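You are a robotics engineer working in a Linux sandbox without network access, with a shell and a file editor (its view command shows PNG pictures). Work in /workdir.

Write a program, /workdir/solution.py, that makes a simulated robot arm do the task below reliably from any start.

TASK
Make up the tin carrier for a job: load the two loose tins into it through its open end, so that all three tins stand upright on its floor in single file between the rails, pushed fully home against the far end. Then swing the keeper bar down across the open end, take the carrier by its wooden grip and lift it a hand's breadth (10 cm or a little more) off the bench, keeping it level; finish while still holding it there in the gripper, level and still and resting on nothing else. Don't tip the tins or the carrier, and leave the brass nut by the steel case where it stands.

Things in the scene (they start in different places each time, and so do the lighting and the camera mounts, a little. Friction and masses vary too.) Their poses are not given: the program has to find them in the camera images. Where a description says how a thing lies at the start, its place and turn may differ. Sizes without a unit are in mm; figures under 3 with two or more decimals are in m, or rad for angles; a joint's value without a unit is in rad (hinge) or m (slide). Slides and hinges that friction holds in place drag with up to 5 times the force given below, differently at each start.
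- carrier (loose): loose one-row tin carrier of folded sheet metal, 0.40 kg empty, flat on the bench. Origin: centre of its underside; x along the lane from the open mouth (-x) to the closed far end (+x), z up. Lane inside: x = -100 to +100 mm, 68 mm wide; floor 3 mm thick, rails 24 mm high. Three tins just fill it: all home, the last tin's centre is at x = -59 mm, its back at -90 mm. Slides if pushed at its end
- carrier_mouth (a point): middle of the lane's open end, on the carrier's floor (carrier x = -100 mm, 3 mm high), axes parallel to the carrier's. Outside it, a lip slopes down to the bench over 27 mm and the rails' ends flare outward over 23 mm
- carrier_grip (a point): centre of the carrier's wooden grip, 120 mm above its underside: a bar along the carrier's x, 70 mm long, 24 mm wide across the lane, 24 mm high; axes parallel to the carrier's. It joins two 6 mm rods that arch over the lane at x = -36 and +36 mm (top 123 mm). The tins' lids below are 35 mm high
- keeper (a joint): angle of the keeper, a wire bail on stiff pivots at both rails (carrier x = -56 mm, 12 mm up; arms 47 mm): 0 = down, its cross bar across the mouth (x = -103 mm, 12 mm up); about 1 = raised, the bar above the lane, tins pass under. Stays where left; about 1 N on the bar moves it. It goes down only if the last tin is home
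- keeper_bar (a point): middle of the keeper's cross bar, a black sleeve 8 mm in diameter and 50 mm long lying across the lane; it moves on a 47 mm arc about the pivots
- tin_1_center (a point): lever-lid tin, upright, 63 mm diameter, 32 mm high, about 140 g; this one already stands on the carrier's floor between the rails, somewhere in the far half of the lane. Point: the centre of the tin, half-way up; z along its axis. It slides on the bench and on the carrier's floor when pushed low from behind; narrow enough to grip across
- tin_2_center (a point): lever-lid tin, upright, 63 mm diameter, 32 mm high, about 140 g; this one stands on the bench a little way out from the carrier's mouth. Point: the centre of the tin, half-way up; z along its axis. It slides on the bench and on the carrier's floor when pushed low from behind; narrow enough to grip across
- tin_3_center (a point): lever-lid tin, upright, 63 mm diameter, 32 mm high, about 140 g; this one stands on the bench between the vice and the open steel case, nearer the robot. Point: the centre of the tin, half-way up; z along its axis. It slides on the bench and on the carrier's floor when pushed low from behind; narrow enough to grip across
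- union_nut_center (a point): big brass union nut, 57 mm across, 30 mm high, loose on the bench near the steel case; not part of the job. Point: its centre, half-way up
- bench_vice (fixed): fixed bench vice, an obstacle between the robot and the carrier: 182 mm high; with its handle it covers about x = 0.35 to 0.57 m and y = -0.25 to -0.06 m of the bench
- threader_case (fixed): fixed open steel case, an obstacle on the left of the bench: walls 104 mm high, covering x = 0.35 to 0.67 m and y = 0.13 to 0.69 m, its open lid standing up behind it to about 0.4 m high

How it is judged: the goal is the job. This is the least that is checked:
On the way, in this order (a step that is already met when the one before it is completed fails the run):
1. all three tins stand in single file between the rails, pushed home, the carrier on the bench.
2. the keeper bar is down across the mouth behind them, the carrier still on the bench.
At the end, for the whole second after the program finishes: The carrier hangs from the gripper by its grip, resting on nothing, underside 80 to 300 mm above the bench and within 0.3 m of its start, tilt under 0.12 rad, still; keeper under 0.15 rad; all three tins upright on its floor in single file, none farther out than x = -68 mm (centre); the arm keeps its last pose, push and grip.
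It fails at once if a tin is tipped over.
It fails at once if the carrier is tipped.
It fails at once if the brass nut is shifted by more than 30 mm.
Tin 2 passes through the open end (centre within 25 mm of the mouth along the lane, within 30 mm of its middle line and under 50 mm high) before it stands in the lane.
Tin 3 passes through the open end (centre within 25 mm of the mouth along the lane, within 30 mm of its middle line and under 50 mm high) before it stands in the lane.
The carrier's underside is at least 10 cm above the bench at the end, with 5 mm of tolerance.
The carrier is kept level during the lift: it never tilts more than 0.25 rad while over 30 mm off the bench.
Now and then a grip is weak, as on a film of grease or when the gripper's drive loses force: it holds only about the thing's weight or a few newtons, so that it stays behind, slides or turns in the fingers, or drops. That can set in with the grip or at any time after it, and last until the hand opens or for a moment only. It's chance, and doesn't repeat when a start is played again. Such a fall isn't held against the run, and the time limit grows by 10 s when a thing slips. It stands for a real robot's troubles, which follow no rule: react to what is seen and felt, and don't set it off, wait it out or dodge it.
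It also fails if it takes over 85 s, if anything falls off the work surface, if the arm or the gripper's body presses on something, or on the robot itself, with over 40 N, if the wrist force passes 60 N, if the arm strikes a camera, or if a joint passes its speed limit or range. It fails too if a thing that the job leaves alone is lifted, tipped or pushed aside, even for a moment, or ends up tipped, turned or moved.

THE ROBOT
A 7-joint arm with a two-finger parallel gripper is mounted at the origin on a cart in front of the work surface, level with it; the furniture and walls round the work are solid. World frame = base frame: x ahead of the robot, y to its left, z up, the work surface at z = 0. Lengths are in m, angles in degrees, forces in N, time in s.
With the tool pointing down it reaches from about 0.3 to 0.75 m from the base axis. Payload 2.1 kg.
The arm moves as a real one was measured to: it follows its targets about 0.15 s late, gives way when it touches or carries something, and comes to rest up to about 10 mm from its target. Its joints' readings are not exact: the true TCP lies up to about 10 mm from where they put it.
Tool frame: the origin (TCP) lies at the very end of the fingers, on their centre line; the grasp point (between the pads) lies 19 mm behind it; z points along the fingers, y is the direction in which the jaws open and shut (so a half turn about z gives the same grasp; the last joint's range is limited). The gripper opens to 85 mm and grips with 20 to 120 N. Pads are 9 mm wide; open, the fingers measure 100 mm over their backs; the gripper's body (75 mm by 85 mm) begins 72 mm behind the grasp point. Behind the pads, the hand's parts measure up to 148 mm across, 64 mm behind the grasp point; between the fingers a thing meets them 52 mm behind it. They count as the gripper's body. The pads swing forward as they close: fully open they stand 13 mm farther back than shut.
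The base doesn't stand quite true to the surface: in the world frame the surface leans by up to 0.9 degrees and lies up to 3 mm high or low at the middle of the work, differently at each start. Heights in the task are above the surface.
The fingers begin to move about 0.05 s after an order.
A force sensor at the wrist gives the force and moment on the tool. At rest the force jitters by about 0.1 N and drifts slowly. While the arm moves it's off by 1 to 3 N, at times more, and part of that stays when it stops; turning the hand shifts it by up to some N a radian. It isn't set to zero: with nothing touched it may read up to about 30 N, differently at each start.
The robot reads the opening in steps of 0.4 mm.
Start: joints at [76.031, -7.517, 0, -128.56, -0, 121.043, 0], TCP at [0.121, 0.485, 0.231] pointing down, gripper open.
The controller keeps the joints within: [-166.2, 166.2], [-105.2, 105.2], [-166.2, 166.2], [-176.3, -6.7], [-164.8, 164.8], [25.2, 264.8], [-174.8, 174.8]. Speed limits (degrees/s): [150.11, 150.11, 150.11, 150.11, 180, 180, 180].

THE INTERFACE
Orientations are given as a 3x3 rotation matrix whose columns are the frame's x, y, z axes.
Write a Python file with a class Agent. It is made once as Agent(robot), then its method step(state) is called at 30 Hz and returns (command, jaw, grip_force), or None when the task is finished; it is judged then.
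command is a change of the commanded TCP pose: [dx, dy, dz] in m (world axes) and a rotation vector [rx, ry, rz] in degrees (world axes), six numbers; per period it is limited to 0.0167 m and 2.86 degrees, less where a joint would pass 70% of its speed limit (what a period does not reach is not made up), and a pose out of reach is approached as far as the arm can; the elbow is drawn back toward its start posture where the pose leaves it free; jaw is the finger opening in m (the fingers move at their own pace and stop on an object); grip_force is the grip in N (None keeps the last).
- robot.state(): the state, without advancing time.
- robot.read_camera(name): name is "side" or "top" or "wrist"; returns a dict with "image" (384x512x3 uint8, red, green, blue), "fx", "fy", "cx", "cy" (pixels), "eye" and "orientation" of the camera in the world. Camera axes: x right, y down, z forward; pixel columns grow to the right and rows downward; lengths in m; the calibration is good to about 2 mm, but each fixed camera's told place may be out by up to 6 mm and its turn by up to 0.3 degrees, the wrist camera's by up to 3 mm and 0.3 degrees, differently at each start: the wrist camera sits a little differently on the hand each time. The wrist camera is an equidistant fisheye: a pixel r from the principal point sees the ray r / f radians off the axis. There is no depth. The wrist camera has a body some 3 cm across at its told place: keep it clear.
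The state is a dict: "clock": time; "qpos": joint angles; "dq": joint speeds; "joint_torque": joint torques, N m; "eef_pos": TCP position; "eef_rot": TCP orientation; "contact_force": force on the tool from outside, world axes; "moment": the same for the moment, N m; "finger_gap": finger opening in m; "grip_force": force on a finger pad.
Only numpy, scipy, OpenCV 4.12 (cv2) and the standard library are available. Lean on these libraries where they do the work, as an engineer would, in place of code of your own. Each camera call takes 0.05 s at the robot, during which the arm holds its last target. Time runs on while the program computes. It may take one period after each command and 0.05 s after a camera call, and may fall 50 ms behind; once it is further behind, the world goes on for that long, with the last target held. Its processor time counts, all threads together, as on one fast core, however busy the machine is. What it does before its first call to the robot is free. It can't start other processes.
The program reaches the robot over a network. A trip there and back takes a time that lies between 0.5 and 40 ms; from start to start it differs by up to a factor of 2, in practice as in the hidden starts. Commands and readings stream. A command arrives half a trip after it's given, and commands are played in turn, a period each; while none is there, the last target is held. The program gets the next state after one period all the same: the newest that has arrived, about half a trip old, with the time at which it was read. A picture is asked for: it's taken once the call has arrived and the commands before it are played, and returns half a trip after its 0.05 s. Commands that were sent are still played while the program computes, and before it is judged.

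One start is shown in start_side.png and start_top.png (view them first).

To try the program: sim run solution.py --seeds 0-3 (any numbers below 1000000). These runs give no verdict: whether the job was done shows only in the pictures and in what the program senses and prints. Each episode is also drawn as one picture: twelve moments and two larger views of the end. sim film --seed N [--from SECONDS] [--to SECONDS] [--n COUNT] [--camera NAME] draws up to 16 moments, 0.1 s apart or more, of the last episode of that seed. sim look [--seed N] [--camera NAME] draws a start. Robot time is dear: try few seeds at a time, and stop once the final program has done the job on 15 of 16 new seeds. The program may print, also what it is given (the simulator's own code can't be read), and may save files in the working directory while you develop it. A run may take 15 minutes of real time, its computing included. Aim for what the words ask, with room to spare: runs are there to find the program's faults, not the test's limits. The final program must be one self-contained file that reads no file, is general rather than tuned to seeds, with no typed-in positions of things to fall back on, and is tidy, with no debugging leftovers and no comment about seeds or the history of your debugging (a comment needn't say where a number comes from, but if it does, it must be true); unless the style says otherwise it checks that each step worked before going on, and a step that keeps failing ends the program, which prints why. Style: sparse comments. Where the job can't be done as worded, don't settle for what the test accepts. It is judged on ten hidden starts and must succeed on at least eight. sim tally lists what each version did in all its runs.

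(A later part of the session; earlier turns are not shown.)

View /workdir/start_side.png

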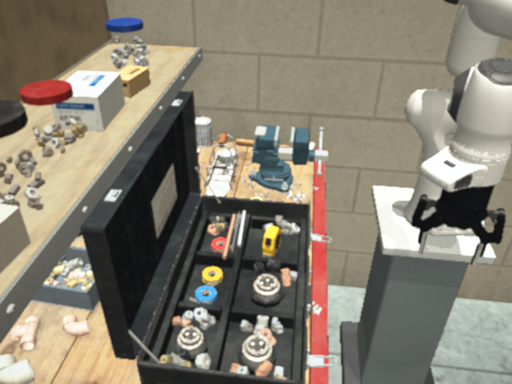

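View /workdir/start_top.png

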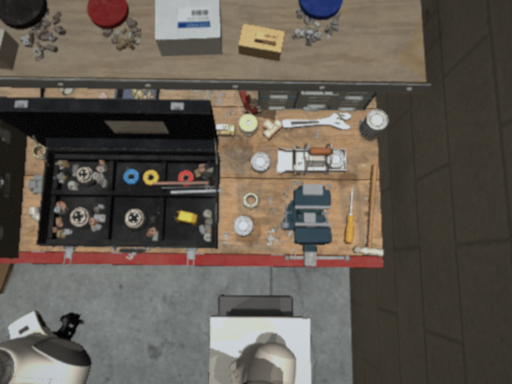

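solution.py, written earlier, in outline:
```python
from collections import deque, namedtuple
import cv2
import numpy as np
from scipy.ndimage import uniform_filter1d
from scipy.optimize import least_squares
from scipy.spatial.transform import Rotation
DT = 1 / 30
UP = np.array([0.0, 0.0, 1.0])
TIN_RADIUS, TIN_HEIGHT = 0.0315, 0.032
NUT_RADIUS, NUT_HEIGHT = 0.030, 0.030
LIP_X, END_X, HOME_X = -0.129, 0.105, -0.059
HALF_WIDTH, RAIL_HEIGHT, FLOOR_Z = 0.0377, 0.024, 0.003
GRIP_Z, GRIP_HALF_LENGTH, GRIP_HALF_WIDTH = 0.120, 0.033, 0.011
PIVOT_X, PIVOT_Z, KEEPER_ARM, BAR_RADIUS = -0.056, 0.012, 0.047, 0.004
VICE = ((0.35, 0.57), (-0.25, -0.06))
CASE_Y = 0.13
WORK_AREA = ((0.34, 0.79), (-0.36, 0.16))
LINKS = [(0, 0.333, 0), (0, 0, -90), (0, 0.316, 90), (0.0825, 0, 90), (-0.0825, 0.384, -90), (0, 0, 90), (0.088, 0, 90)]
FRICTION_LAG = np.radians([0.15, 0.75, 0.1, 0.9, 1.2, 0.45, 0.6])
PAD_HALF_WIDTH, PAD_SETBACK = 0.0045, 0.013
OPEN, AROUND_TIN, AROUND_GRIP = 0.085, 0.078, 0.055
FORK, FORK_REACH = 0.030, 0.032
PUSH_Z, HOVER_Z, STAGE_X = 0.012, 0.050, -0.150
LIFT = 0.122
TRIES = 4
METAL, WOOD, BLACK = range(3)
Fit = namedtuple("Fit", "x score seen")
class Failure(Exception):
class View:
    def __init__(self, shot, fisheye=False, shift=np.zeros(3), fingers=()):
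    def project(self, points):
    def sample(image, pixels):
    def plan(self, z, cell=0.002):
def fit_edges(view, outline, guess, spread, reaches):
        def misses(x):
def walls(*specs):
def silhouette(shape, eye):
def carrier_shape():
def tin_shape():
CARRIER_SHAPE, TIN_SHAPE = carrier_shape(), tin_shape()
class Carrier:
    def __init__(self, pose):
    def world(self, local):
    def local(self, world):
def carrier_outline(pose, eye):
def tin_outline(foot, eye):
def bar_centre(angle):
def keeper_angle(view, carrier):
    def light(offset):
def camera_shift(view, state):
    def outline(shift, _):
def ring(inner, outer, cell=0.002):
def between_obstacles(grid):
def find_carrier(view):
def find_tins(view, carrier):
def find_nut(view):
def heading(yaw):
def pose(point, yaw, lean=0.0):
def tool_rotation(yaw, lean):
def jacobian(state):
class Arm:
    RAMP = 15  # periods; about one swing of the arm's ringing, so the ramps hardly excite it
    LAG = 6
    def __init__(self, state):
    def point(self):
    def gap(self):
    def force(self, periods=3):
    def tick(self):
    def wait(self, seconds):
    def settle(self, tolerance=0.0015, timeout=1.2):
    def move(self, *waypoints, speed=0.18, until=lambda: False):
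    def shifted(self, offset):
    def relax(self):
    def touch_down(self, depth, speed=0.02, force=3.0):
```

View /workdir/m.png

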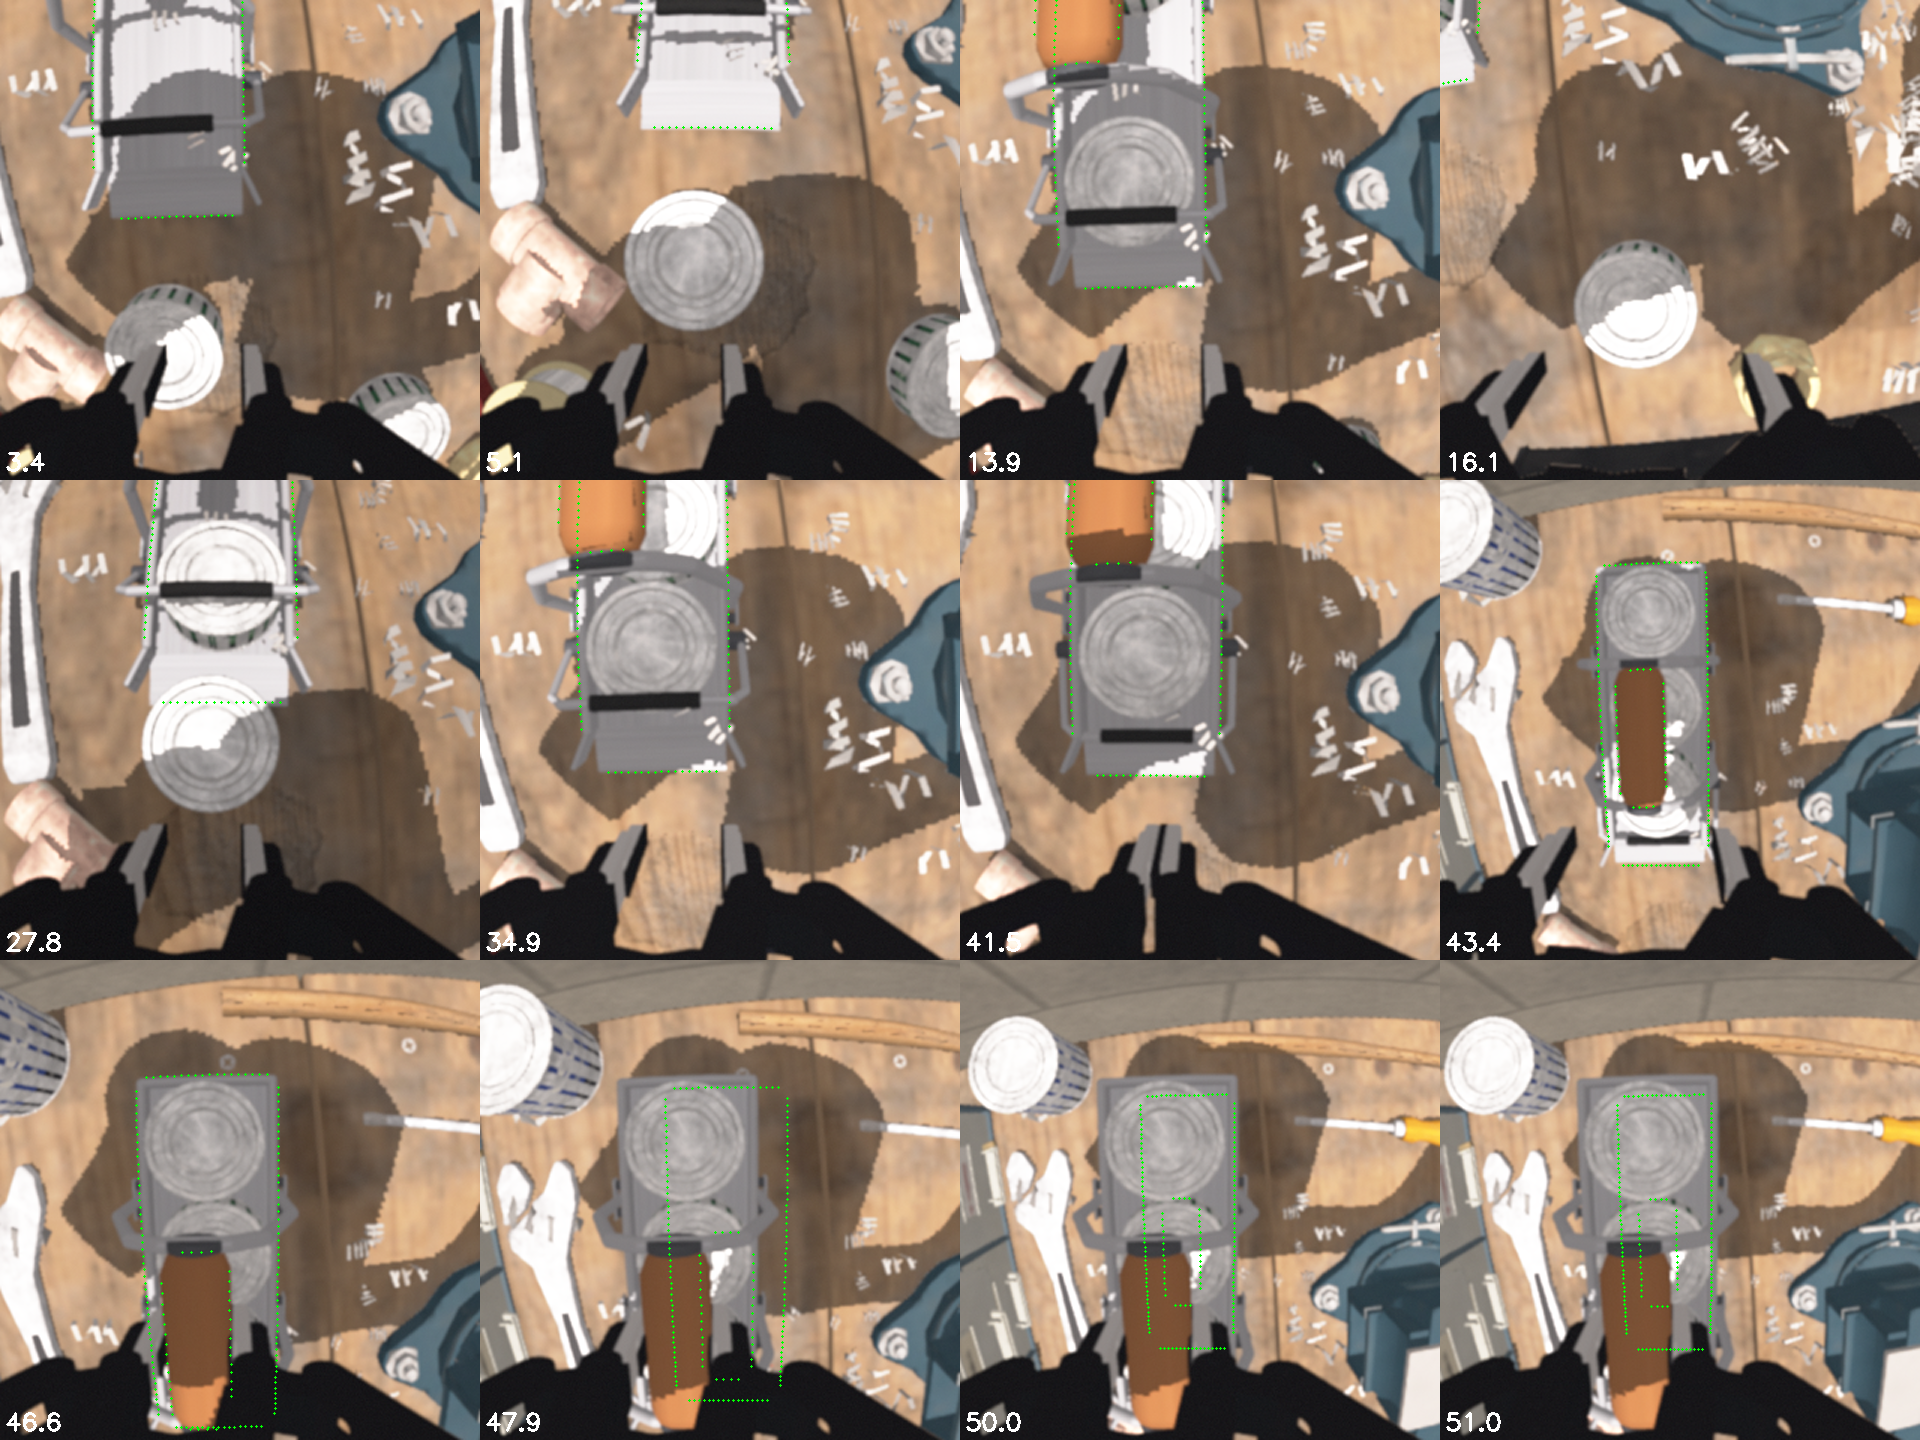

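```bash
cd /workdir; cat > id2.py <<'E'
import sys,pickle
from solution import *
np.set_printoptions(precision=2,suppress=True,linewidth=200,floatmode='fixed',sign=' ')
log,sh=pickle.load(open('d/r_4479.pkl','rb'))
lead=np.zeros(7);prev=log[0]['ref'];Q=[]
for l in log:
    r=l['ref'];R=tool_rotation(*r[3:]);J=jacobian(l)
    lead=np.clip(lead+6*np.linalg.pinv(J)@np.r_[r[:3]-prev[:3],(R*tool_rotation(*prev[3:]).inv()).as_rotvec()],-FRICTION_LAG,FRICTION_LAG);prev=r
    d=J@lead;l['cp']=r[:3]+l['trim']+d[:3];l['cR']=Rotation.from_rotvec(d[3:])*R;l['lead']=lead
    e=np.r_[l['cp']-l['eef_pos'],(l['cR']*Rotation.from_matrix(l['eef_rot']).inv()).as_rotvec()]
    l['qc']=l['qpos']+np.degrees(np.linalg.pinv(J)@e)
pickle.dump(log,open('d/id.pkl','wb'))
for i in range(6,len(log),5):
    l=log[i]
    if 15.5<l['clock']<27 or 44<l['clock']<50: print('%.2f'%l['clock'],'e',log[i-4]['qc']-l['qpos'],'dq',l['dq'],np.degrees(l['lead'][[1,3,5]]))
E
python3 id2.py
```

```text
15.59 e [ 0.09 -3.40  0.06 -5.09  0.91  3.75  0.80] dq [  2.06 -20.11   1.97 -29.75   2.26  11.14   4.15] [-0.75 -0.90  0.45]
15.76 e [-0.09 -1.83  0.19 -2.71  0.77  2.64  0.64] dq [  0.79  -9.74   0.01 -14.35   0.59   6.72   1.43] [-0.75 -0.90  0.45]
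15.93 e [-0.03 -0.91  0.13 -1.33  0.73  1.87  0.55] dq [-0.03 -0.23 -0.11 -1.34  0.16  2.62  0.23] [-0.75 -0.90  0.45]
16.18 e [ 0.00 -0.68  0.13 -1.06  0.68  1.64  0.56] dq [-0.01  0.02 -0.06 -0.05  0.06  0.34  0.03] [-0.61 -0.90  0.45]
16.34 e [ 0.04  0.04  0.05 -0.83  0.46  1.71  0.61] dq [ 0.01 -0.01 -0.07 -1.69 -0.02  0.12  0.04] [ 0.75 -0.90  0.45]
16.51 e [ 0.33  1.22 -0.35 -0.05 -1.15  2.12  0.72] dq [ 0.01  9.01 -0.33 -2.87  0.02  6.14 -0.02] [ 0.75 -0.90  0.45]
16.68 e [ 0.59  0.85 -0.51  0.15 -1.87  1.83  0.99] dq [ 0.93  8.03 -1.48  0.07 -3.13  7.82  0.01] [ 0.75 -0.90  0.45]
16.84 e [ 0.64  0.95 -0.53  0.33 -1.89  1.69  1.35] dq [ 1.61  5.77 -1.36  0.01 -2.00  5.95 -0.01] [ 0.75 -0.90  0.45]
17.01 e [ 0.66  0.81 -0.59  0.54 -1.82  1.29  1.54] dq [ 1.32  3.49 -1.03  0.04 -1.01  3.68  0.00] [ 0.75 -0.90  0.45]
17.18 e [ 0.69  0.61 -0.63  0.63 -1.69  0.91  1.53] dq [ 0.60  0.09 -0.48  1.32 -0.02 -0.01  0.01] [ 0.75 -0.90  0.45]
17.34 e [ 0.71  0.63 -0.67  0.60 -1.63  0.71  1.50] dq [ 0.32  0.03 -0.35  1.22 -0.03  0.04  0.02] [ 0.75 -0.90  0.45]
17.51 e [ 0.71  0.66 -0.66  0.68 -1.61  0.51  1.48] dq [ 0.27 -0.04 -0.29  0.80 -0.02 -0.03 -0.01] [ 0.75 -0.90  0.45]
17.68 e [ 0.70  0.69 -0.66  0.77 -1.58  0.31  1.46] dq [ 0.29 -0.02 -0.28  0.95 -0.01 -0.01 -0.02] [ 0.75 -0.90  0.45]
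17.84 e [ 0.69  0.72 -0.65  0.85 -1.56  0.11  1.44] dq [ 0.30  0.03 -0.26  0.91  0.01 -0.08  0.03] [ 0.75 -0.90  0.45]
18.01 e [ 0.69  0.75 -0.65  0.93 -1.54 -0.09  1.42] dq [ 0.21  0.01 -0.31  0.90 -0.02  0.01 -0.03] [ 0.75 -0.90  0.45]
18.18 e [ 0.68  0.80 -0.64  1.01 -1.52 -0.26  1.41] dq [ 0.22  0.05 -0.18  0.84  0.01 -0.03 -0.00] [ 0.75 -0.90  0.45]
18.34 e [ 0.68  0.84 -0.64  1.08 -1.51 -0.39  1.39] dq [ 0.21  0.56 -0.22  1.07 -0.02  0.02 -0.02] [ 0.75 -0.90  0.45]
18.51 e [ 0.67  1.03 -0.64  1.12 -1.50 -0.26  1.38] dq [ 0.26  1.61 -0.18  1.12  0.04 -0.02 -0.05] [ 0.75 -0.90  0.45]
18.68 e [ 0.68  1.28 -0.64  1.08 -1.50  0.29  1.38] dq [ 0.18  3.91 -0.25  1.24  0.01  0.05  0.01] [ 0.75 -0.90  0.45]
18.84 e [ 0.69  1.51 -0.65  0.96 -1.49  1.23  1.37] dq [ 0.21  6.47 -0.30  1.81  0.02  1.27  0.03] [ 0.75 -0.90  0.45]
19.01 e [ 0.72  1.47 -0.67  0.89 -1.47  1.53  1.35] dq [ 0.28  8.21 -0.26  1.62  0.04  5.91 -0.03] [ 0.75 -0.89  0.45]
19.18 e [ 0.76  1.03 -0.71  0.72 -1.43  1.34  1.34] dq [ 0.27  5.91 -0.17  1.54 -0.02  4.50  0.01] [ 0.75 -0.80  0.45]
19.34 e [ 0.79  0.71 -0.74  0.59 -1.39  1.14  1.32] dq [ 0.23  1.87 -0.17  1.06  0.00  1.49  0.03] [ 0.75 -0.78  0.45]
19.51 e [ 0.80  0.62 -0.76  0.48 -1.36  1.08  1.30] dq [ 0.14 -0.01 -0.06  0.45  0.00 -0.02  0.01] [ 0.75 -0.78  0.45]
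19.68 e [ 0.79  0.63 -0.76  0.44 -1.34  1.09  1.29] dq [ 0.16  0.03 -0.14  0.01  0.03  0.00 -0.00] [ 0.75 -0.78  0.45]
19.84 e [ 0.78  0.68 -0.76  0.33 -1.33  1.17  1.28] dq [ 0.06  1.34  0.04  0.03  0.47  4.47 -0.13] [ 0.75 -0.78  0.45]
20.01 e [ 0.77  0.53 -0.75  0.31 -1.32  1.02  1.27] dq [ 0.13  0.10 -0.07  0.15 -0.04 -0.27 -0.02] [-0.75 -0.90 -0.45]
20.18 e [ 0.72 -1.29 -0.69 -0.27 -1.20 -0.25  1.19] dq [ 0.05 -1.82 -0.00  4.49  0.02  0.02 -0.02] [-0.75 -0.90 -0.45]
20.34 e [ 0.61 -1.94 -0.56 -0.76 -0.98 -1.45  1.05] dq [ 0.13 -6.57 -0.03 -0.01  0.00  0.07 -0.01] [-0.75 -0.90 -0.45]
20.51 e [ 0.40 -2.40 -0.47 -0.95 -0.72 -2.26  0.88] dq [ -0.03 -11.12  -0.36  -0.05  -0.02 -10.17  -0.00] [-0.75 -0.82 -0.45]
20.68 e [ 0.28 -1.89 -0.31 -0.88 -0.56 -1.79  0.76] dq [  0.01 -10.29  -0.33   0.05  -0.02  -9.48   0.00] [-0.75 -0.53 -0.45]
20.84 e [ 0.26 -1.23 -0.27 -0.66 -0.49 -1.24  0.72] dq [-0.01 -4.34  0.05 -0.00 -0.01 -3.47  0.00] [-0.51 -0.09 -0.45]
21.01 e [ 0.14 -0.20 -0.25  0.50 -0.51 -0.96  0.40] dq [ 0.06 -0.21 -0.20  0.13  0.03  0.38 -0.03] [ 0.75  0.90 -0.45]
21.18 e [-0.30  1.28 -0.06  1.98 -0.23 -1.33 -0.33] dq [ 0.03  3.73 -2.74  2.93 -0.00 -0.00  0.02] [ 0.75  0.90 -0.45]
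21.34 e [-0.93  1.98  0.24  3.18  0.70 -2.16 -1.38] dq [-2.73  9.01 -2.51 13.39  0.00 -0.41 -0.21] [ 0.75  0.90 -0.45]
21.51 e [-1.15  2.48  0.22  3.91  1.36 -2.75 -2.45] dq [-7.71 13.93 -2.19 21.29  0.55 -6.34 -7.69] [ 0.75  0.90 -0.45]
21.68 e [-1.23  2.41  0.41  3.88  1.35 -2.82 -2.61] dq [ -9.05  15.53  -1.78  22.86   1.32  -7.56 -10.82] [ 0.75  0.90 -0.45]
21.84 e [-1.19  2.36  0.49  4.02  1.28 -2.97 -2.50] dq [ -8.57  15.01  -1.00  23.22   1.15  -8.28 -10.14] [ 0.75  0.90 -0.45]
22.01 e [-1.21  2.48  0.51  4.30  1.20 -3.13 -2.43] dq [-8.10 14.76 -0.82 24.57  0.91 -9.65 -9.37] [ 0.75  0.90 -0.45]
22.18 e [-1.16  2.55  0.54  4.42  1.14 -3.18 -2.30] dq [ -8.10  15.12  -0.35  25.36   0.84 -10.29  -8.74] [ 0.75  0.90 -0.45]
22.34 e [-0.89  2.13  0.57  3.83  1.00 -2.93 -1.90] dq [-5.45 12.70 -0.07 20.44  0.59 -8.50 -5.90] [ 0.75  0.90 -0.45]
22.51 e [-0.75  1.41  0.64  2.83  0.85 -2.50 -1.54] dq [-1.77  7.41  0.03 11.91  0.12 -5.31 -2.37] [ 0.75  0.89 -0.34]
22.68 e [-0.70  0.76  0.68  1.75  0.78 -1.70 -1.37] dq [-0.06  1.41  0.01  2.30 -0.00  0.21 -0.26] [ 0.75  0.63  0.45]
22.84 e [-0.70  0.82  0.69  1.04  0.80 -0.66 -1.36] dq [ 0.01  1.60  0.06  0.04  0.02  0.01 -0.21] [ 0.75  0.05  0.45]
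23.01 e [-0.70  0.72  0.73  0.11  0.84  0.31 -1.37] dq [ 0.00  6.12  0.06 -2.14 -0.02 -0.09 -0.27] [ 0.75 -0.60  0.45]
23.18 e [-0.70  0.44  0.73 -0.10  0.87  1.28 -1.36] dq [ 0.01  7.36  0.43 -1.50  0.00  0.04 -0.01] [ 0.75 -0.77  0.45]
23.34 e [-0.75  0.19  0.70  0.15  0.84  1.30 -1.38] dq [-0.04  2.87 -0.08  0.05  0.07  2.77  0.00] [ 0.75 -0.73  0.45]
23.51 e [-0.82  0.31  0.71  0.48  0.83  1.01 -1.43] dq [-0.24 -0.01  0.02  0.25 -0.00  0.81 -0.12] [ 0.75 -0.73  0.45]
23.68 e [-0.81  0.41  0.70  0.71  0.83  0.74 -1.45] dq [-0.64 -0.00  0.02  0.97 -0.01  0.02 -0.46] [ 0.75 -0.73  0.45]
23.84 e [-0.79  0.50  0.71  0.86  0.82  0.50 -1.44] dq [-0.36 -0.02 -0.03  1.09  0.02 -0.02 -0.31] [ 0.75 -0.73  0.45]
24.01 e [-0.79  0.59  0.73  1.02  0.81  0.27 -1.43] dq [-0.07  0.02  0.05  0.93 -0.01 -0.03 -0.05] [ 0.75 -0.73  0.45]
24.18 e [-0.79  0.68  0.74  1.18  0.81  0.04 -1.44] dq [-0.02 -0.01 -0.00  0.92 -0.01  0.02 -0.00] [ 0.75 -0.73  0.45]
24.34 e [-0.79  0.76  0.73  1.33  0.81 -0.18 -1.43] dq [-0.11  0.00  0.18  0.99 -0.01  0.03  0.03] [ 0.75 -0.72  0.45]
24.51 e [-0.77  0.90  0.71  1.50  0.81 -0.35 -1.42] dq [-0.17  0.22  0.31  1.04  0.05 -0.03  0.01] [ 0.75 -0.70  0.45]
24.68 e [-0.76  1.04  0.69  1.63  0.79 -0.39 -1.41] dq [-0.17  1.43  0.22  1.53 -0.01  0.01  0.01] [ 0.75 -0.66  0.45]
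24.84 e [-0.75  1.13  0.68  1.69  0.77 -0.28 -1.39] dq [-0.21  2.56  0.20  2.13 -0.01  0.01 -0.04] [ 0.75 -0.59  0.45]
25.01 e [-0.74  1.14  0.67  1.68  0.75 -0.12 -1.37] dq [-0.17  3.03  0.23  2.60 -0.03 -0.01  0.01] [ 0.75 -0.51  0.45]
25.18 e [-0.73  1.11  0.67  1.62  0.73  0.07 -1.35] dq [-0.14  3.00  0.18  2.72  0.01  0.02 -0.01] [ 0.75 -0.39  0.45]
25.34 e [-0.72  1.08  0.66  1.51  0.71  0.31 -1.34] dq [-0.19  2.73  0.18  2.44 -0.02 -0.00  0.00] [ 0.75 -0.25  0.45]
25.51 e [-0.71  1.29  0.64  1.57  0.69  0.62 -1.33] dq [-0.16  0.05  0.03  0.27  0.02  0.01  0.03] [-0.75 -0.47 -0.45]
25.68 e [-0.68 -0.76  0.62  0.87  0.62 -0.74 -1.31] dq [-0.22 -0.07  0.09  3.21 -0.01 -0.03  0.02] [-0.75 -0.48 -0.45]
25.84 e [-0.66 -0.88  0.61  0.43  0.61 -0.66 -1.32] dq [-0.14  0.05  0.09  0.79 -0.01 -0.10 -0.01] [-0.75 -0.66 -0.45]
26.01 e [-0.64 -1.23  0.59 -0.79  0.55 -0.93 -1.29] dq [-0.02 -4.81 -0.00  2.10  0.07 -0.03  0.02] [-0.75 -0.90 -0.45]
26.18 e [-0.58 -1.50  0.54 -1.31  0.47 -1.32 -1.26] dq [-0.02 -4.73 -0.00  0.06 -0.05 -3.94 -0.01] [-0.75 -0.86 -0.45]
26.34 e [-0.49 -1.90  0.48 -1.50  0.36 -1.52 -1.20] dq [-0.08 -7.34  0.05  0.04 -0.02 -6.51  0.01] [-0.75 -0.59 -0.45]
26.51 e [-0.40 -1.52  0.43 -1.40  0.32 -1.16 -1.16] dq [ 0.00 -7.03  0.36  0.05 -0.03 -5.41 -0.01] [-0.75 -0.28 -0.45]
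26.68 e [-0.37 -1.12  0.37 -1.36  0.30 -0.75 -1.12] dq [ 0.01 -2.43  0.33 -0.16  0.04 -1.45  0.01] [-0.75 -0.33 -0.32]
26.84 e [ 0.91 -1.11 -0.74 -1.66 -1.60 -0.23  0.31] dq [ 0.95  0.06 -0.05 -2.90 -4.67 -0.03 -0.01] [-0.75 -0.90  0.45]
44.16 e [-0.72  1.81  0.25  1.95  0.98  0.21 -1.77] dq [-5.64  7.79 -0.02  3.52 -0.02 -0.11 -5.53] [ 0.75  0.22  0.45]
44.33 e [-0.57  1.65  0.38  0.52  0.91  1.34 -1.47] dq [-2.77 11.04 -0.04 -0.19  0.06  0.22 -3.10] [ 0.75 -0.90  0.45]
44.49 e [-0.56  0.66  0.51 -0.10  0.84  1.95 -1.25] dq [ 0.12 13.24  0.12 -0.44 -0.02 10.26 -0.37] [ 0.75 -0.90  0.45]
44.66 e [-0.60  0.17  0.56 -0.16  0.83  1.61 -1.24] dq [-0.05  4.81 -0.00 -0.07  0.01  5.64 -0.04] [ 0.75 -0.90  0.45]
44.83 e [-0.64  0.37  0.59  0.00  0.83  1.54 -1.29] dq [-0.09  1.55  0.04  0.01 -0.06  2.07 -0.06] [ 0.75 -0.90  0.45]
44.99 e [-0.67  0.48  0.59  0.38  0.84  1.21 -1.33] dq [ 0.02  0.51  0.01 -0.03 -0.02  0.78 -0.00] [ 0.75 -0.90  0.45]
45.16 e [-0.70  0.63  0.58  0.81  0.84  0.86 -1.36] dq [-0.06  0.05  0.02  0.22  0.04  0.05 -0.03] [ 0.75 -0.90  0.45]
45.33 e [-0.70  0.80  0.58  1.12  0.84  0.59 -1.37] dq [-0.27 -0.02  0.01  1.18  0.01 -0.02 -0.11] [ 0.75 -0.90  0.45]
45.49 e [-0.69  0.96  0.59  1.35  0.84  0.32 -1.37] dq [-0.14 -0.04  0.04  1.13 -0.06  0.00 -0.03] [ 0.75 -0.90  0.45]
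45.66 e [-0.69  1.09  0.60  1.56  0.83  0.07 -1.36] dq [-0.02  0.34  0.04  1.30  0.00  0.04  0.01] [ 0.75 -0.90  0.45]
45.83 e [-0.67  1.13  0.60  1.68  0.83 -0.17 -1.34] dq [-0.01  0.77  0.19  1.73 -0.06 -0.03  0.01] [ 0.75 -0.90  0.45]
45.99 e [-0.65  1.13  0.57  1.75  0.82 -0.41 -1.30] dq [ 0.02  0.75  0.34  1.73  0.02  0.04 -0.01] [ 0.75 -0.90  0.45]
46.16 e [-0.64  1.14  0.56  1.82  0.80 -0.65 -1.26] dq [ 0.03  0.62  0.28  1.71 -0.01  0.01  0.02] [ 0.75 -0.90  0.45]
46.33 e [-0.65  1.07  0.55  1.67  0.79 -0.65 -1.25] dq [-0.00  0.40  0.02  0.39  0.01 -0.01 -0.01] [ 0.75 -0.90  0.45]
46.49 e [-0.61  1.04  0.51  1.54  0.78 -0.63 -1.25] dq [-0.11  0.01  0.13  0.04  0.06 -0.01 -0.01] [ 0.75 -0.90  0.45]
46.74 e [-0.62  1.05  0.53  1.55  0.75 -0.63 -1.23] dq [-0.12 -0.02  0.12  0.01  0.01 -0.03 -0.01] [ 0.68 -0.86  0.34]
46.91 e [-0.62  0.73  0.53  1.66  0.73 -1.07 -1.22] dq [-0.04  0.15  0.08  0.42 -0.04 -0.11 -0.04] [-0.75 -0.07 -0.45]
47.08 e [-0.59 -0.96  0.50  2.12  0.69 -2.17 -1.17] dq [ 0.01 -0.14  0.14 12.12 -0.00 -0.16  0.03] [-0.75  0.90 -0.45]
47.24 e [-0.56 -1.39  0.46  0.45  0.63 -2.36 -1.12] dq [-0.12 -3.74 -0.02 10.84  0.04 -7.46  0.03] [-0.75  0.90 -0.45]
47.41 e [-0.50 -1.33  0.44 -0.14  0.59 -1.75 -1.07] dq [-0.04 -2.65  0.05  0.02  0.05 -6.22  0.01] [-0.75  0.90 -0.45]
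47.58 e [-0.44 -1.56  0.39 -0.42  0.57 -1.34 -1.00] dq [-0.01 -0.27  0.30  0.01  0.02 -0.99  0.03] [-0.75  0.90 -0.45]
47.74 e [-0.41 -1.78  0.36 -0.93  0.54 -1.01 -0.94] dq [-0.02 -0.03  0.30  0.02  0.06 -0.18  0.00] [-0.75  0.90 -0.45]
47.98 e [-0.39 -2.01  0.32 -1.29  0.52 -0.70 -0.88] dq [ 0.02 -0.09  0.27 -1.35  0.01 -0.04 -0.15] [-0.75  0.90 -0.45]
48.15 e [-0.37 -2.21  0.33 -1.59  0.49 -0.46 -0.82] dq [ 0.02 -0.61  0.14 -1.12  0.04 -0.02 -0.26] [-0.75  0.90 -0.45]
48.32 e [-0.33 -2.43  0.29 -1.64  0.45 -0.67 -0.73] dq [ 0.03 -2.34  0.29 -1.17  0.05  0.04 -0.20] [-0.75  0.90 -0.45]
48.48 e [-0.29 -2.55  0.25 -1.50  0.40 -1.20 -0.64] dq [-0.01 -4.57  0.18  0.01  0.04 -3.39  0.01] [-0.75  0.90 -0.45]
48.65 e [-0.25 -2.44  0.21 -1.15  0.35 -1.53 -0.53] dq [-0.01 -6.94  0.20 -0.02 -0.03 -6.74  0.16] [-0.75  0.90 -0.45]
48.82 e [-0.22 -2.04  0.17 -0.63  0.30 -1.68 -0.45] dq [-0.05 -7.18  0.07  0.07 -0.02 -7.11  0.07] [-0.75  0.90 -0.45]
48.98 e [-0.21 -1.64  0.14  0.04  0.27 -1.94 -0.39] dq [-0.01 -6.18  0.00  0.29  0.04 -6.63 -0.25] [-0.75  0.90 -0.45]
49.15 e [-0.23 -1.39  0.09  0.53  0.24 -2.16 -0.35] dq [ 0.01 -4.61 -0.04  3.24  0.02 -7.78  0.16] [-0.75  0.90 -0.45]
49.32 e [-0.24 -1.26  0.04  0.73  0.21 -2.25 -0.34] dq [-0.33 -3.77  0.02  4.89 -0.01 -8.49  0.03] [-0.75  0.90 -0.45]
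49.48 e [-0.21 -1.10  0.01  0.67  0.19 -2.02 -0.36] dq [-0.66 -2.87 -0.04  3.72  0.01 -6.79 -0.29] [-0.75  0.90 -0.45]
49.65 e [-0.19 -1.02  0.02  0.49  0.17 -1.70 -0.38] dq [-0.36 -1.38 -0.01  1.22  0.01 -3.18  0.23] [-0.75  0.90 -0.45]
49.82 e [-0.20 -1.12  0.04  0.17  0.16 -1.37 -0.41] dq [-0.23  0.17  0.07 -0.07 -0.04 -0.49 -0.18] [-0.75  0.90 -0.45]
49.98 e [-0.21 -1.31  0.04 -0.21  0.15 -1.11 -0.45] dq [-0.18  0.05  0.00  0.03  0.07 -0.12  0.10] [-0.75  0.90 -0.45]
```

```bash
cd /workdir; cat > id3.py <<'E'
import pickle
from solution import *
np.set_printoptions(precision=2,suppress=True,linewidth=200,floatmode='fixed',sign=' ')
L=[pickle.load(open('d/id.pkl','rb'))]
Kq=np.array([40,30,50,25,35,25,10.])
for off in (0.19,0.1,0):
 for lag in (2,3):
  rows=[];b=[];js=[]
  for log in L:
    for i in range(200,len(log)-3):
      l=log[i];c=log[i-lag]
      if l['clock']-log[i-8]['clock']>.3 or np.linalg.norm(l['contact_force']-log[0]['contact_force'])>2 or l['grip_force']>.5: continue
      e=np.r_[c['cp']-l['eef_pos'],(c['cR']*Rotation.from_matrix(l['eef_rot']).inv()).as_rotvec()]
      eq=np.linalg.pinv(jacobian(l))@e
      J=jacobian(dict(l,eef_pos=l['eef_pos']-off*l['eef_rot'][:,2]));Jt,Jr=J[:3].T@J[:3],J[3:].T@J[3:]
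      dq=np.radians(l['dq']);dd=np.radians(log[i+2]['dq']-log[i-2]['dq'])*7.5
      for j in range(7):
        if abs(l['dq'][j])<.8: continue
        I=np.eye(7)[j]
        rows.append(np.r_[-(Jt@eq)[j],-(Jr@eq)[j],(Jt@dq)[j],(Jr@dq)[j],(Jt@dd)[j],I*np.sign(dq[j]),I*dq[j],I*dd[j],I]);b.append(Kq[j]*eq[j]);js.append(j)
  A=np.array(rows);b=np.array(b);js=np.array(js)
  # stiffness ratio by total fit relative to friction level
  for kt,kr in ((0,0),(200,15),(400,15),(750,15)):
    y=b-A[:,0]*kt-A[:,1]*kr;x=np.linalg.lstsq(A[:,2:],y,rcond=None)[0];r=y-A[:,2:]@x
    print(off,lag,kt,'rel',np.array([r[js==j].std()/abs(x[3+j]) for j in range(7)]),'fric',x[3:10],'bias',x[-7:])
E
python3 id3.py
```

```text
0.19 2 0 rel [ 1.01  0.32  3.71  0.59  0.70  0.75  0.40] fric [ 0.29  0.58  0.10  0.42  0.45  0.44  0.17] bias [ 0.13 -0.13 -0.19 -0.01  0.02  0.12 -0.05]
0.19 2 200 rel [ 0.78  0.47  4.25  0.56  0.68  0.44  0.24] fric [ 0.50  0.81  0.12  0.56  0.60  0.68  0.34] bias [ 0.12 -0.31 -0.30  0.07 -0.00  0.15 -0.09]
0.19 2 400 rel [ 0.67  0.51  5.23  0.79  0.69  0.33  0.26] fric [ 0.77  1.12  0.10  0.62  0.60  0.70  0.33] bias [ 0.07 -0.50 -0.40  0.17 -0.00  0.14 -0.09]
0.19 2 750 rel [  0.63   0.58  10.77   1.17   0.72   0.24   0.32] fric [ 1.23  1.66  0.07  0.71  0.59  0.74  0.32] bias [-0.02 -0.82 -0.55  0.35 -0.00  0.11 -0.09]
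0.19 3 0 rel [ 0.97  0.29  3.86  0.55  0.66  0.71  0.34] fric [ 0.27  0.55  0.09  0.41  0.44  0.44  0.17] bias [ 0.12 -0.11 -0.20  0.00  0.01  0.10 -0.04]
0.19 3 200 rel [ 0.70  0.37  4.22  0.46  0.63  0.40  0.20] fric [ 0.43  0.78  0.11  0.58  0.59  0.70  0.34] bias [ 0.12 -0.30 -0.31  0.08 -0.01  0.14 -0.09]
0.19 3 400 rel [ 0.56  0.37  4.76  0.62  0.64  0.27  0.21] fric [ 0.65  1.07  0.09  0.66  0.59  0.73  0.33] bias [ 0.06 -0.49 -0.40  0.18 -0.02  0.13 -0.09]
0.19 3 750 rel [ 0.49  0.40  7.69  0.90  0.65  0.15  0.23] fric [ 1.02  1.58  0.07  0.79  0.58  0.79  0.33] bias [-0.03 -0.82 -0.55  0.35 -0.02  0.11 -0.09]
0.1 2 0 rel [ 0.95  0.31  3.95  0.59  0.69  0.68  0.41] fric [ 0.31  0.59  0.10  0.42  0.45  0.45  0.18] bias [ 0.13 -0.13 -0.19 -0.01  0.02  0.11 -0.05]
0.1 2 200 rel [ 0.72  0.52  6.86  0.53  0.67  0.24  0.24] fric [ 0.50  0.72  0.09  0.70  0.63  0.81  0.34] bias [ 0.10 -0.30 -0.42  0.05 -0.00  0.11 -0.09]
0.1 2 400 rel [  0.67   0.60  10.99   0.66   0.68   0.18   0.28] fric [ 0.74  0.94  0.07  0.88  0.63  0.95  0.33] bias [ 0.02 -0.48 -0.62  0.13 -0.01  0.07 -0.09]
0.1 2 750 rel [  0.70   0.72  39.98   0.82   0.71   0.38   0.37] fric [ 1.15  1.31  0.03  1.19  0.65  1.19  0.31] bias [-0.12 -0.80 -0.96  0.26 -0.03  0.01 -0.09]
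0.1 3 0 rel [ 0.91  0.28  4.18  0.54  0.65  0.65  0.34] fric [ 0.29  0.56  0.08  0.42  0.44  0.45  0.17] bias [ 0.13 -0.11 -0.20 -0.00  0.01  0.10 -0.04]
0.1 3 200 rel [ 0.70  0.41  7.44  0.45  0.61  0.20  0.20] fric [ 0.43  0.69  0.08  0.72  0.62  0.83  0.34] bias [ 0.09 -0.29 -0.43  0.06 -0.02  0.10 -0.09]
0.1 3 400 rel [  0.65   0.44  12.27   0.55   0.62   0.13   0.22] fric [ 0.61  0.90  0.06  0.92  0.63  0.98  0.33] bias [ 0.00 -0.48 -0.63  0.14 -0.03  0.07 -0.09]
0.1 3 750 rel [  0.70   0.51  52.13   0.67   0.63   0.34   0.26] fric [ 0.94  1.26  0.02  1.28  0.66  1.25  0.32] bias [-0.15 -0.81 -0.97  0.28 -0.05  0.01 -0.09]
0 2 0 rel [ 0.91  0.31  4.59  0.58  0.68  0.63  0.41] fric [ 0.32  0.59  0.09  0.43  0.45  0.46  0.18] bias [ 0.13 -0.13 -0.19 -0.02  0.03  0.10 -0.05]
0 2 200 rel [  0.91   0.67  17.66   0.55   0.66   0.16   0.25] fric [ 0.49  0.59  0.05  0.88  0.69  1.01  0.33] bias [ 0.07 -0.29 -0.56  0.01 -0.00  0.08 -0.09]
0 2 400 rel [   1.06    0.91  113.44    0.66    0.67    0.27    0.32] fric [ 0.70  0.67  0.01  1.23  0.76  1.33  0.32] bias [-0.04 -0.46 -0.90  0.06 -0.02  0.02 -0.09]
0 2 750 rel [  1.26   1.27  31.01   0.75   0.69   0.46   0.49] fric [ 1.07  0.82 -0.05  1.84  0.88  1.89  0.30] bias [-0.23 -0.75 -1.49  0.14 -0.05 -0.08 -0.09]
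0 3 0 rel [ 0.88  0.28  5.04  0.53  0.64  0.60  0.34] fric [ 0.30  0.56  0.07  0.42  0.44  0.46  0.17] bias [ 0.13 -0.11 -0.21 -0.00  0.02  0.09 -0.04]
0 3 200 rel [  0.98   0.58  27.34   0.50   0.60   0.12   0.20] fric [ 0.42  0.57  0.03  0.90  0.69  1.03  0.34] bias [ 0.06 -0.29 -0.58  0.02 -0.02  0.07 -0.09]
0 3 400 rel [  1.21   0.76  92.16   0.58   0.60   0.25   0.23] fric [ 0.58  0.66 -0.01  1.28  0.77  1.37  0.33] bias [-0.07 -0.47 -0.92  0.07 -0.04  0.02 -0.09]
0 3 750 rel [  1.49   1.02  19.92   0.66   0.60   0.43   0.32] fric [ 0.86  0.81 -0.08  1.93  0.90  1.96  0.32] bias [-0.28 -0.79 -1.52  0.15 -0.07 -0.07 -0.09]
```

```bash
cd /workdir; cat > id4.py <<'E'
import pickle,time
from solution import *
np.set_printoptions(precision=2,suppress=True,linewidth=200,floatmode='fixed',sign=' ')
log=pickle.load(open('d/id.pkl','rb'))
p1=pickle.load(open('d/p1_4479.pkl','rb'))[0]
for l in p1: l['cR']=Rotation.from_matrix(l['cR'])
Kq=np.array([40,30,50,25,35,25,10.]);Kd=np.array([4,6,5,5,3,2,1.])
def prep(log,a,b):
    S=[];t=np.array([l['clock'] for l in log])
    qc=np.array([np.radians(l['qpos'])+np.linalg.pinv(jacobian(l))@np.r_[l['cp']-l['eef_pos'],(l['cR']*Rotation.from_matrix(l['eef_rot']).inv()).as_rotvec()] for l in log])
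    for i,l in enumerate(log[:-1]):
        if a<l['clock']<b:
            J=jacobian(l);F=jacobian(dict(l,eef_pos=l['eef_pos']-.191*l['eef_rot'][:,2]))
            S.append((J,F[:3].T@F[:3],F[3:].T@F[3:],np.radians(l['qpos']),qc[i-1],min(t[i+1]-t[i],.15)))
    return S
D=[prep(log,3,8.3),prep(log,12.7,19.7),prep(log,20.3,25.3),prep(log,25.7,30.5),prep(log,40.3,46.1),prep(p1,3,11)]
def sim(x,S):
    kt,kr,dt_,m,sc=np.abs(x[:5]);tau=np.abs(x[5:12]);bias=x[12];out=[]
    q=S[0][3].copy();v=np.zeros(7);f=np.zeros(7)
    for J,Jt,Jr,qm,qc,T in S:
        out.append((J@(q-qm))*[1,1,1,.15,.15,.15])
        K=np.diag(Kq)+kt*100*Jt+kr*10*Jr;B=sc*np.diag(Kd)+dt_*10*Jt+2*Jr;M=np.diag([.6,.6,.5,.4,.15,.15,.1])+m*Jt
        A=M/T+B+K*T;r=M@v/T+K@(qc-q)+bias*J[2]
        for _ in range(12):
            for j in range(7):
                g=r[j]-A[j]@v+A[j,j]*v[j];v[j]=np.sign(g)*max(abs(g)-tau[j],0)/A[j,j]
        q=q+v*T
    return np.array(out)*1e3
x0=np.r_[7.5,1.5,3.7,4,1,1,1.4,.7,.9,.6,.75,.3,0]
res=lambda x:np.concatenate([sim(x,S)[15:].ravel() for S in D])
print(res(x0).std())
r=least_squares(res,x0,diff_step=None,loss='soft_l1',max_nfev=14,x_scale=np.abs(x0)+.3);print(r.x,r.fun.reshape(-1,6).std(0))
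E
time python3 id4.py
```

```text
2.352205564424003
[ 6.77  1.43  5.48  7.53  1.19  1.23  1.52  1.05  0.62  1.08  0.83  0.40 -1.21] [ 1.86  1.51  1.96  0.75  0.56  0.42]

real	0m52.661s
user	0m55.298s
sys	0m0.120s
```

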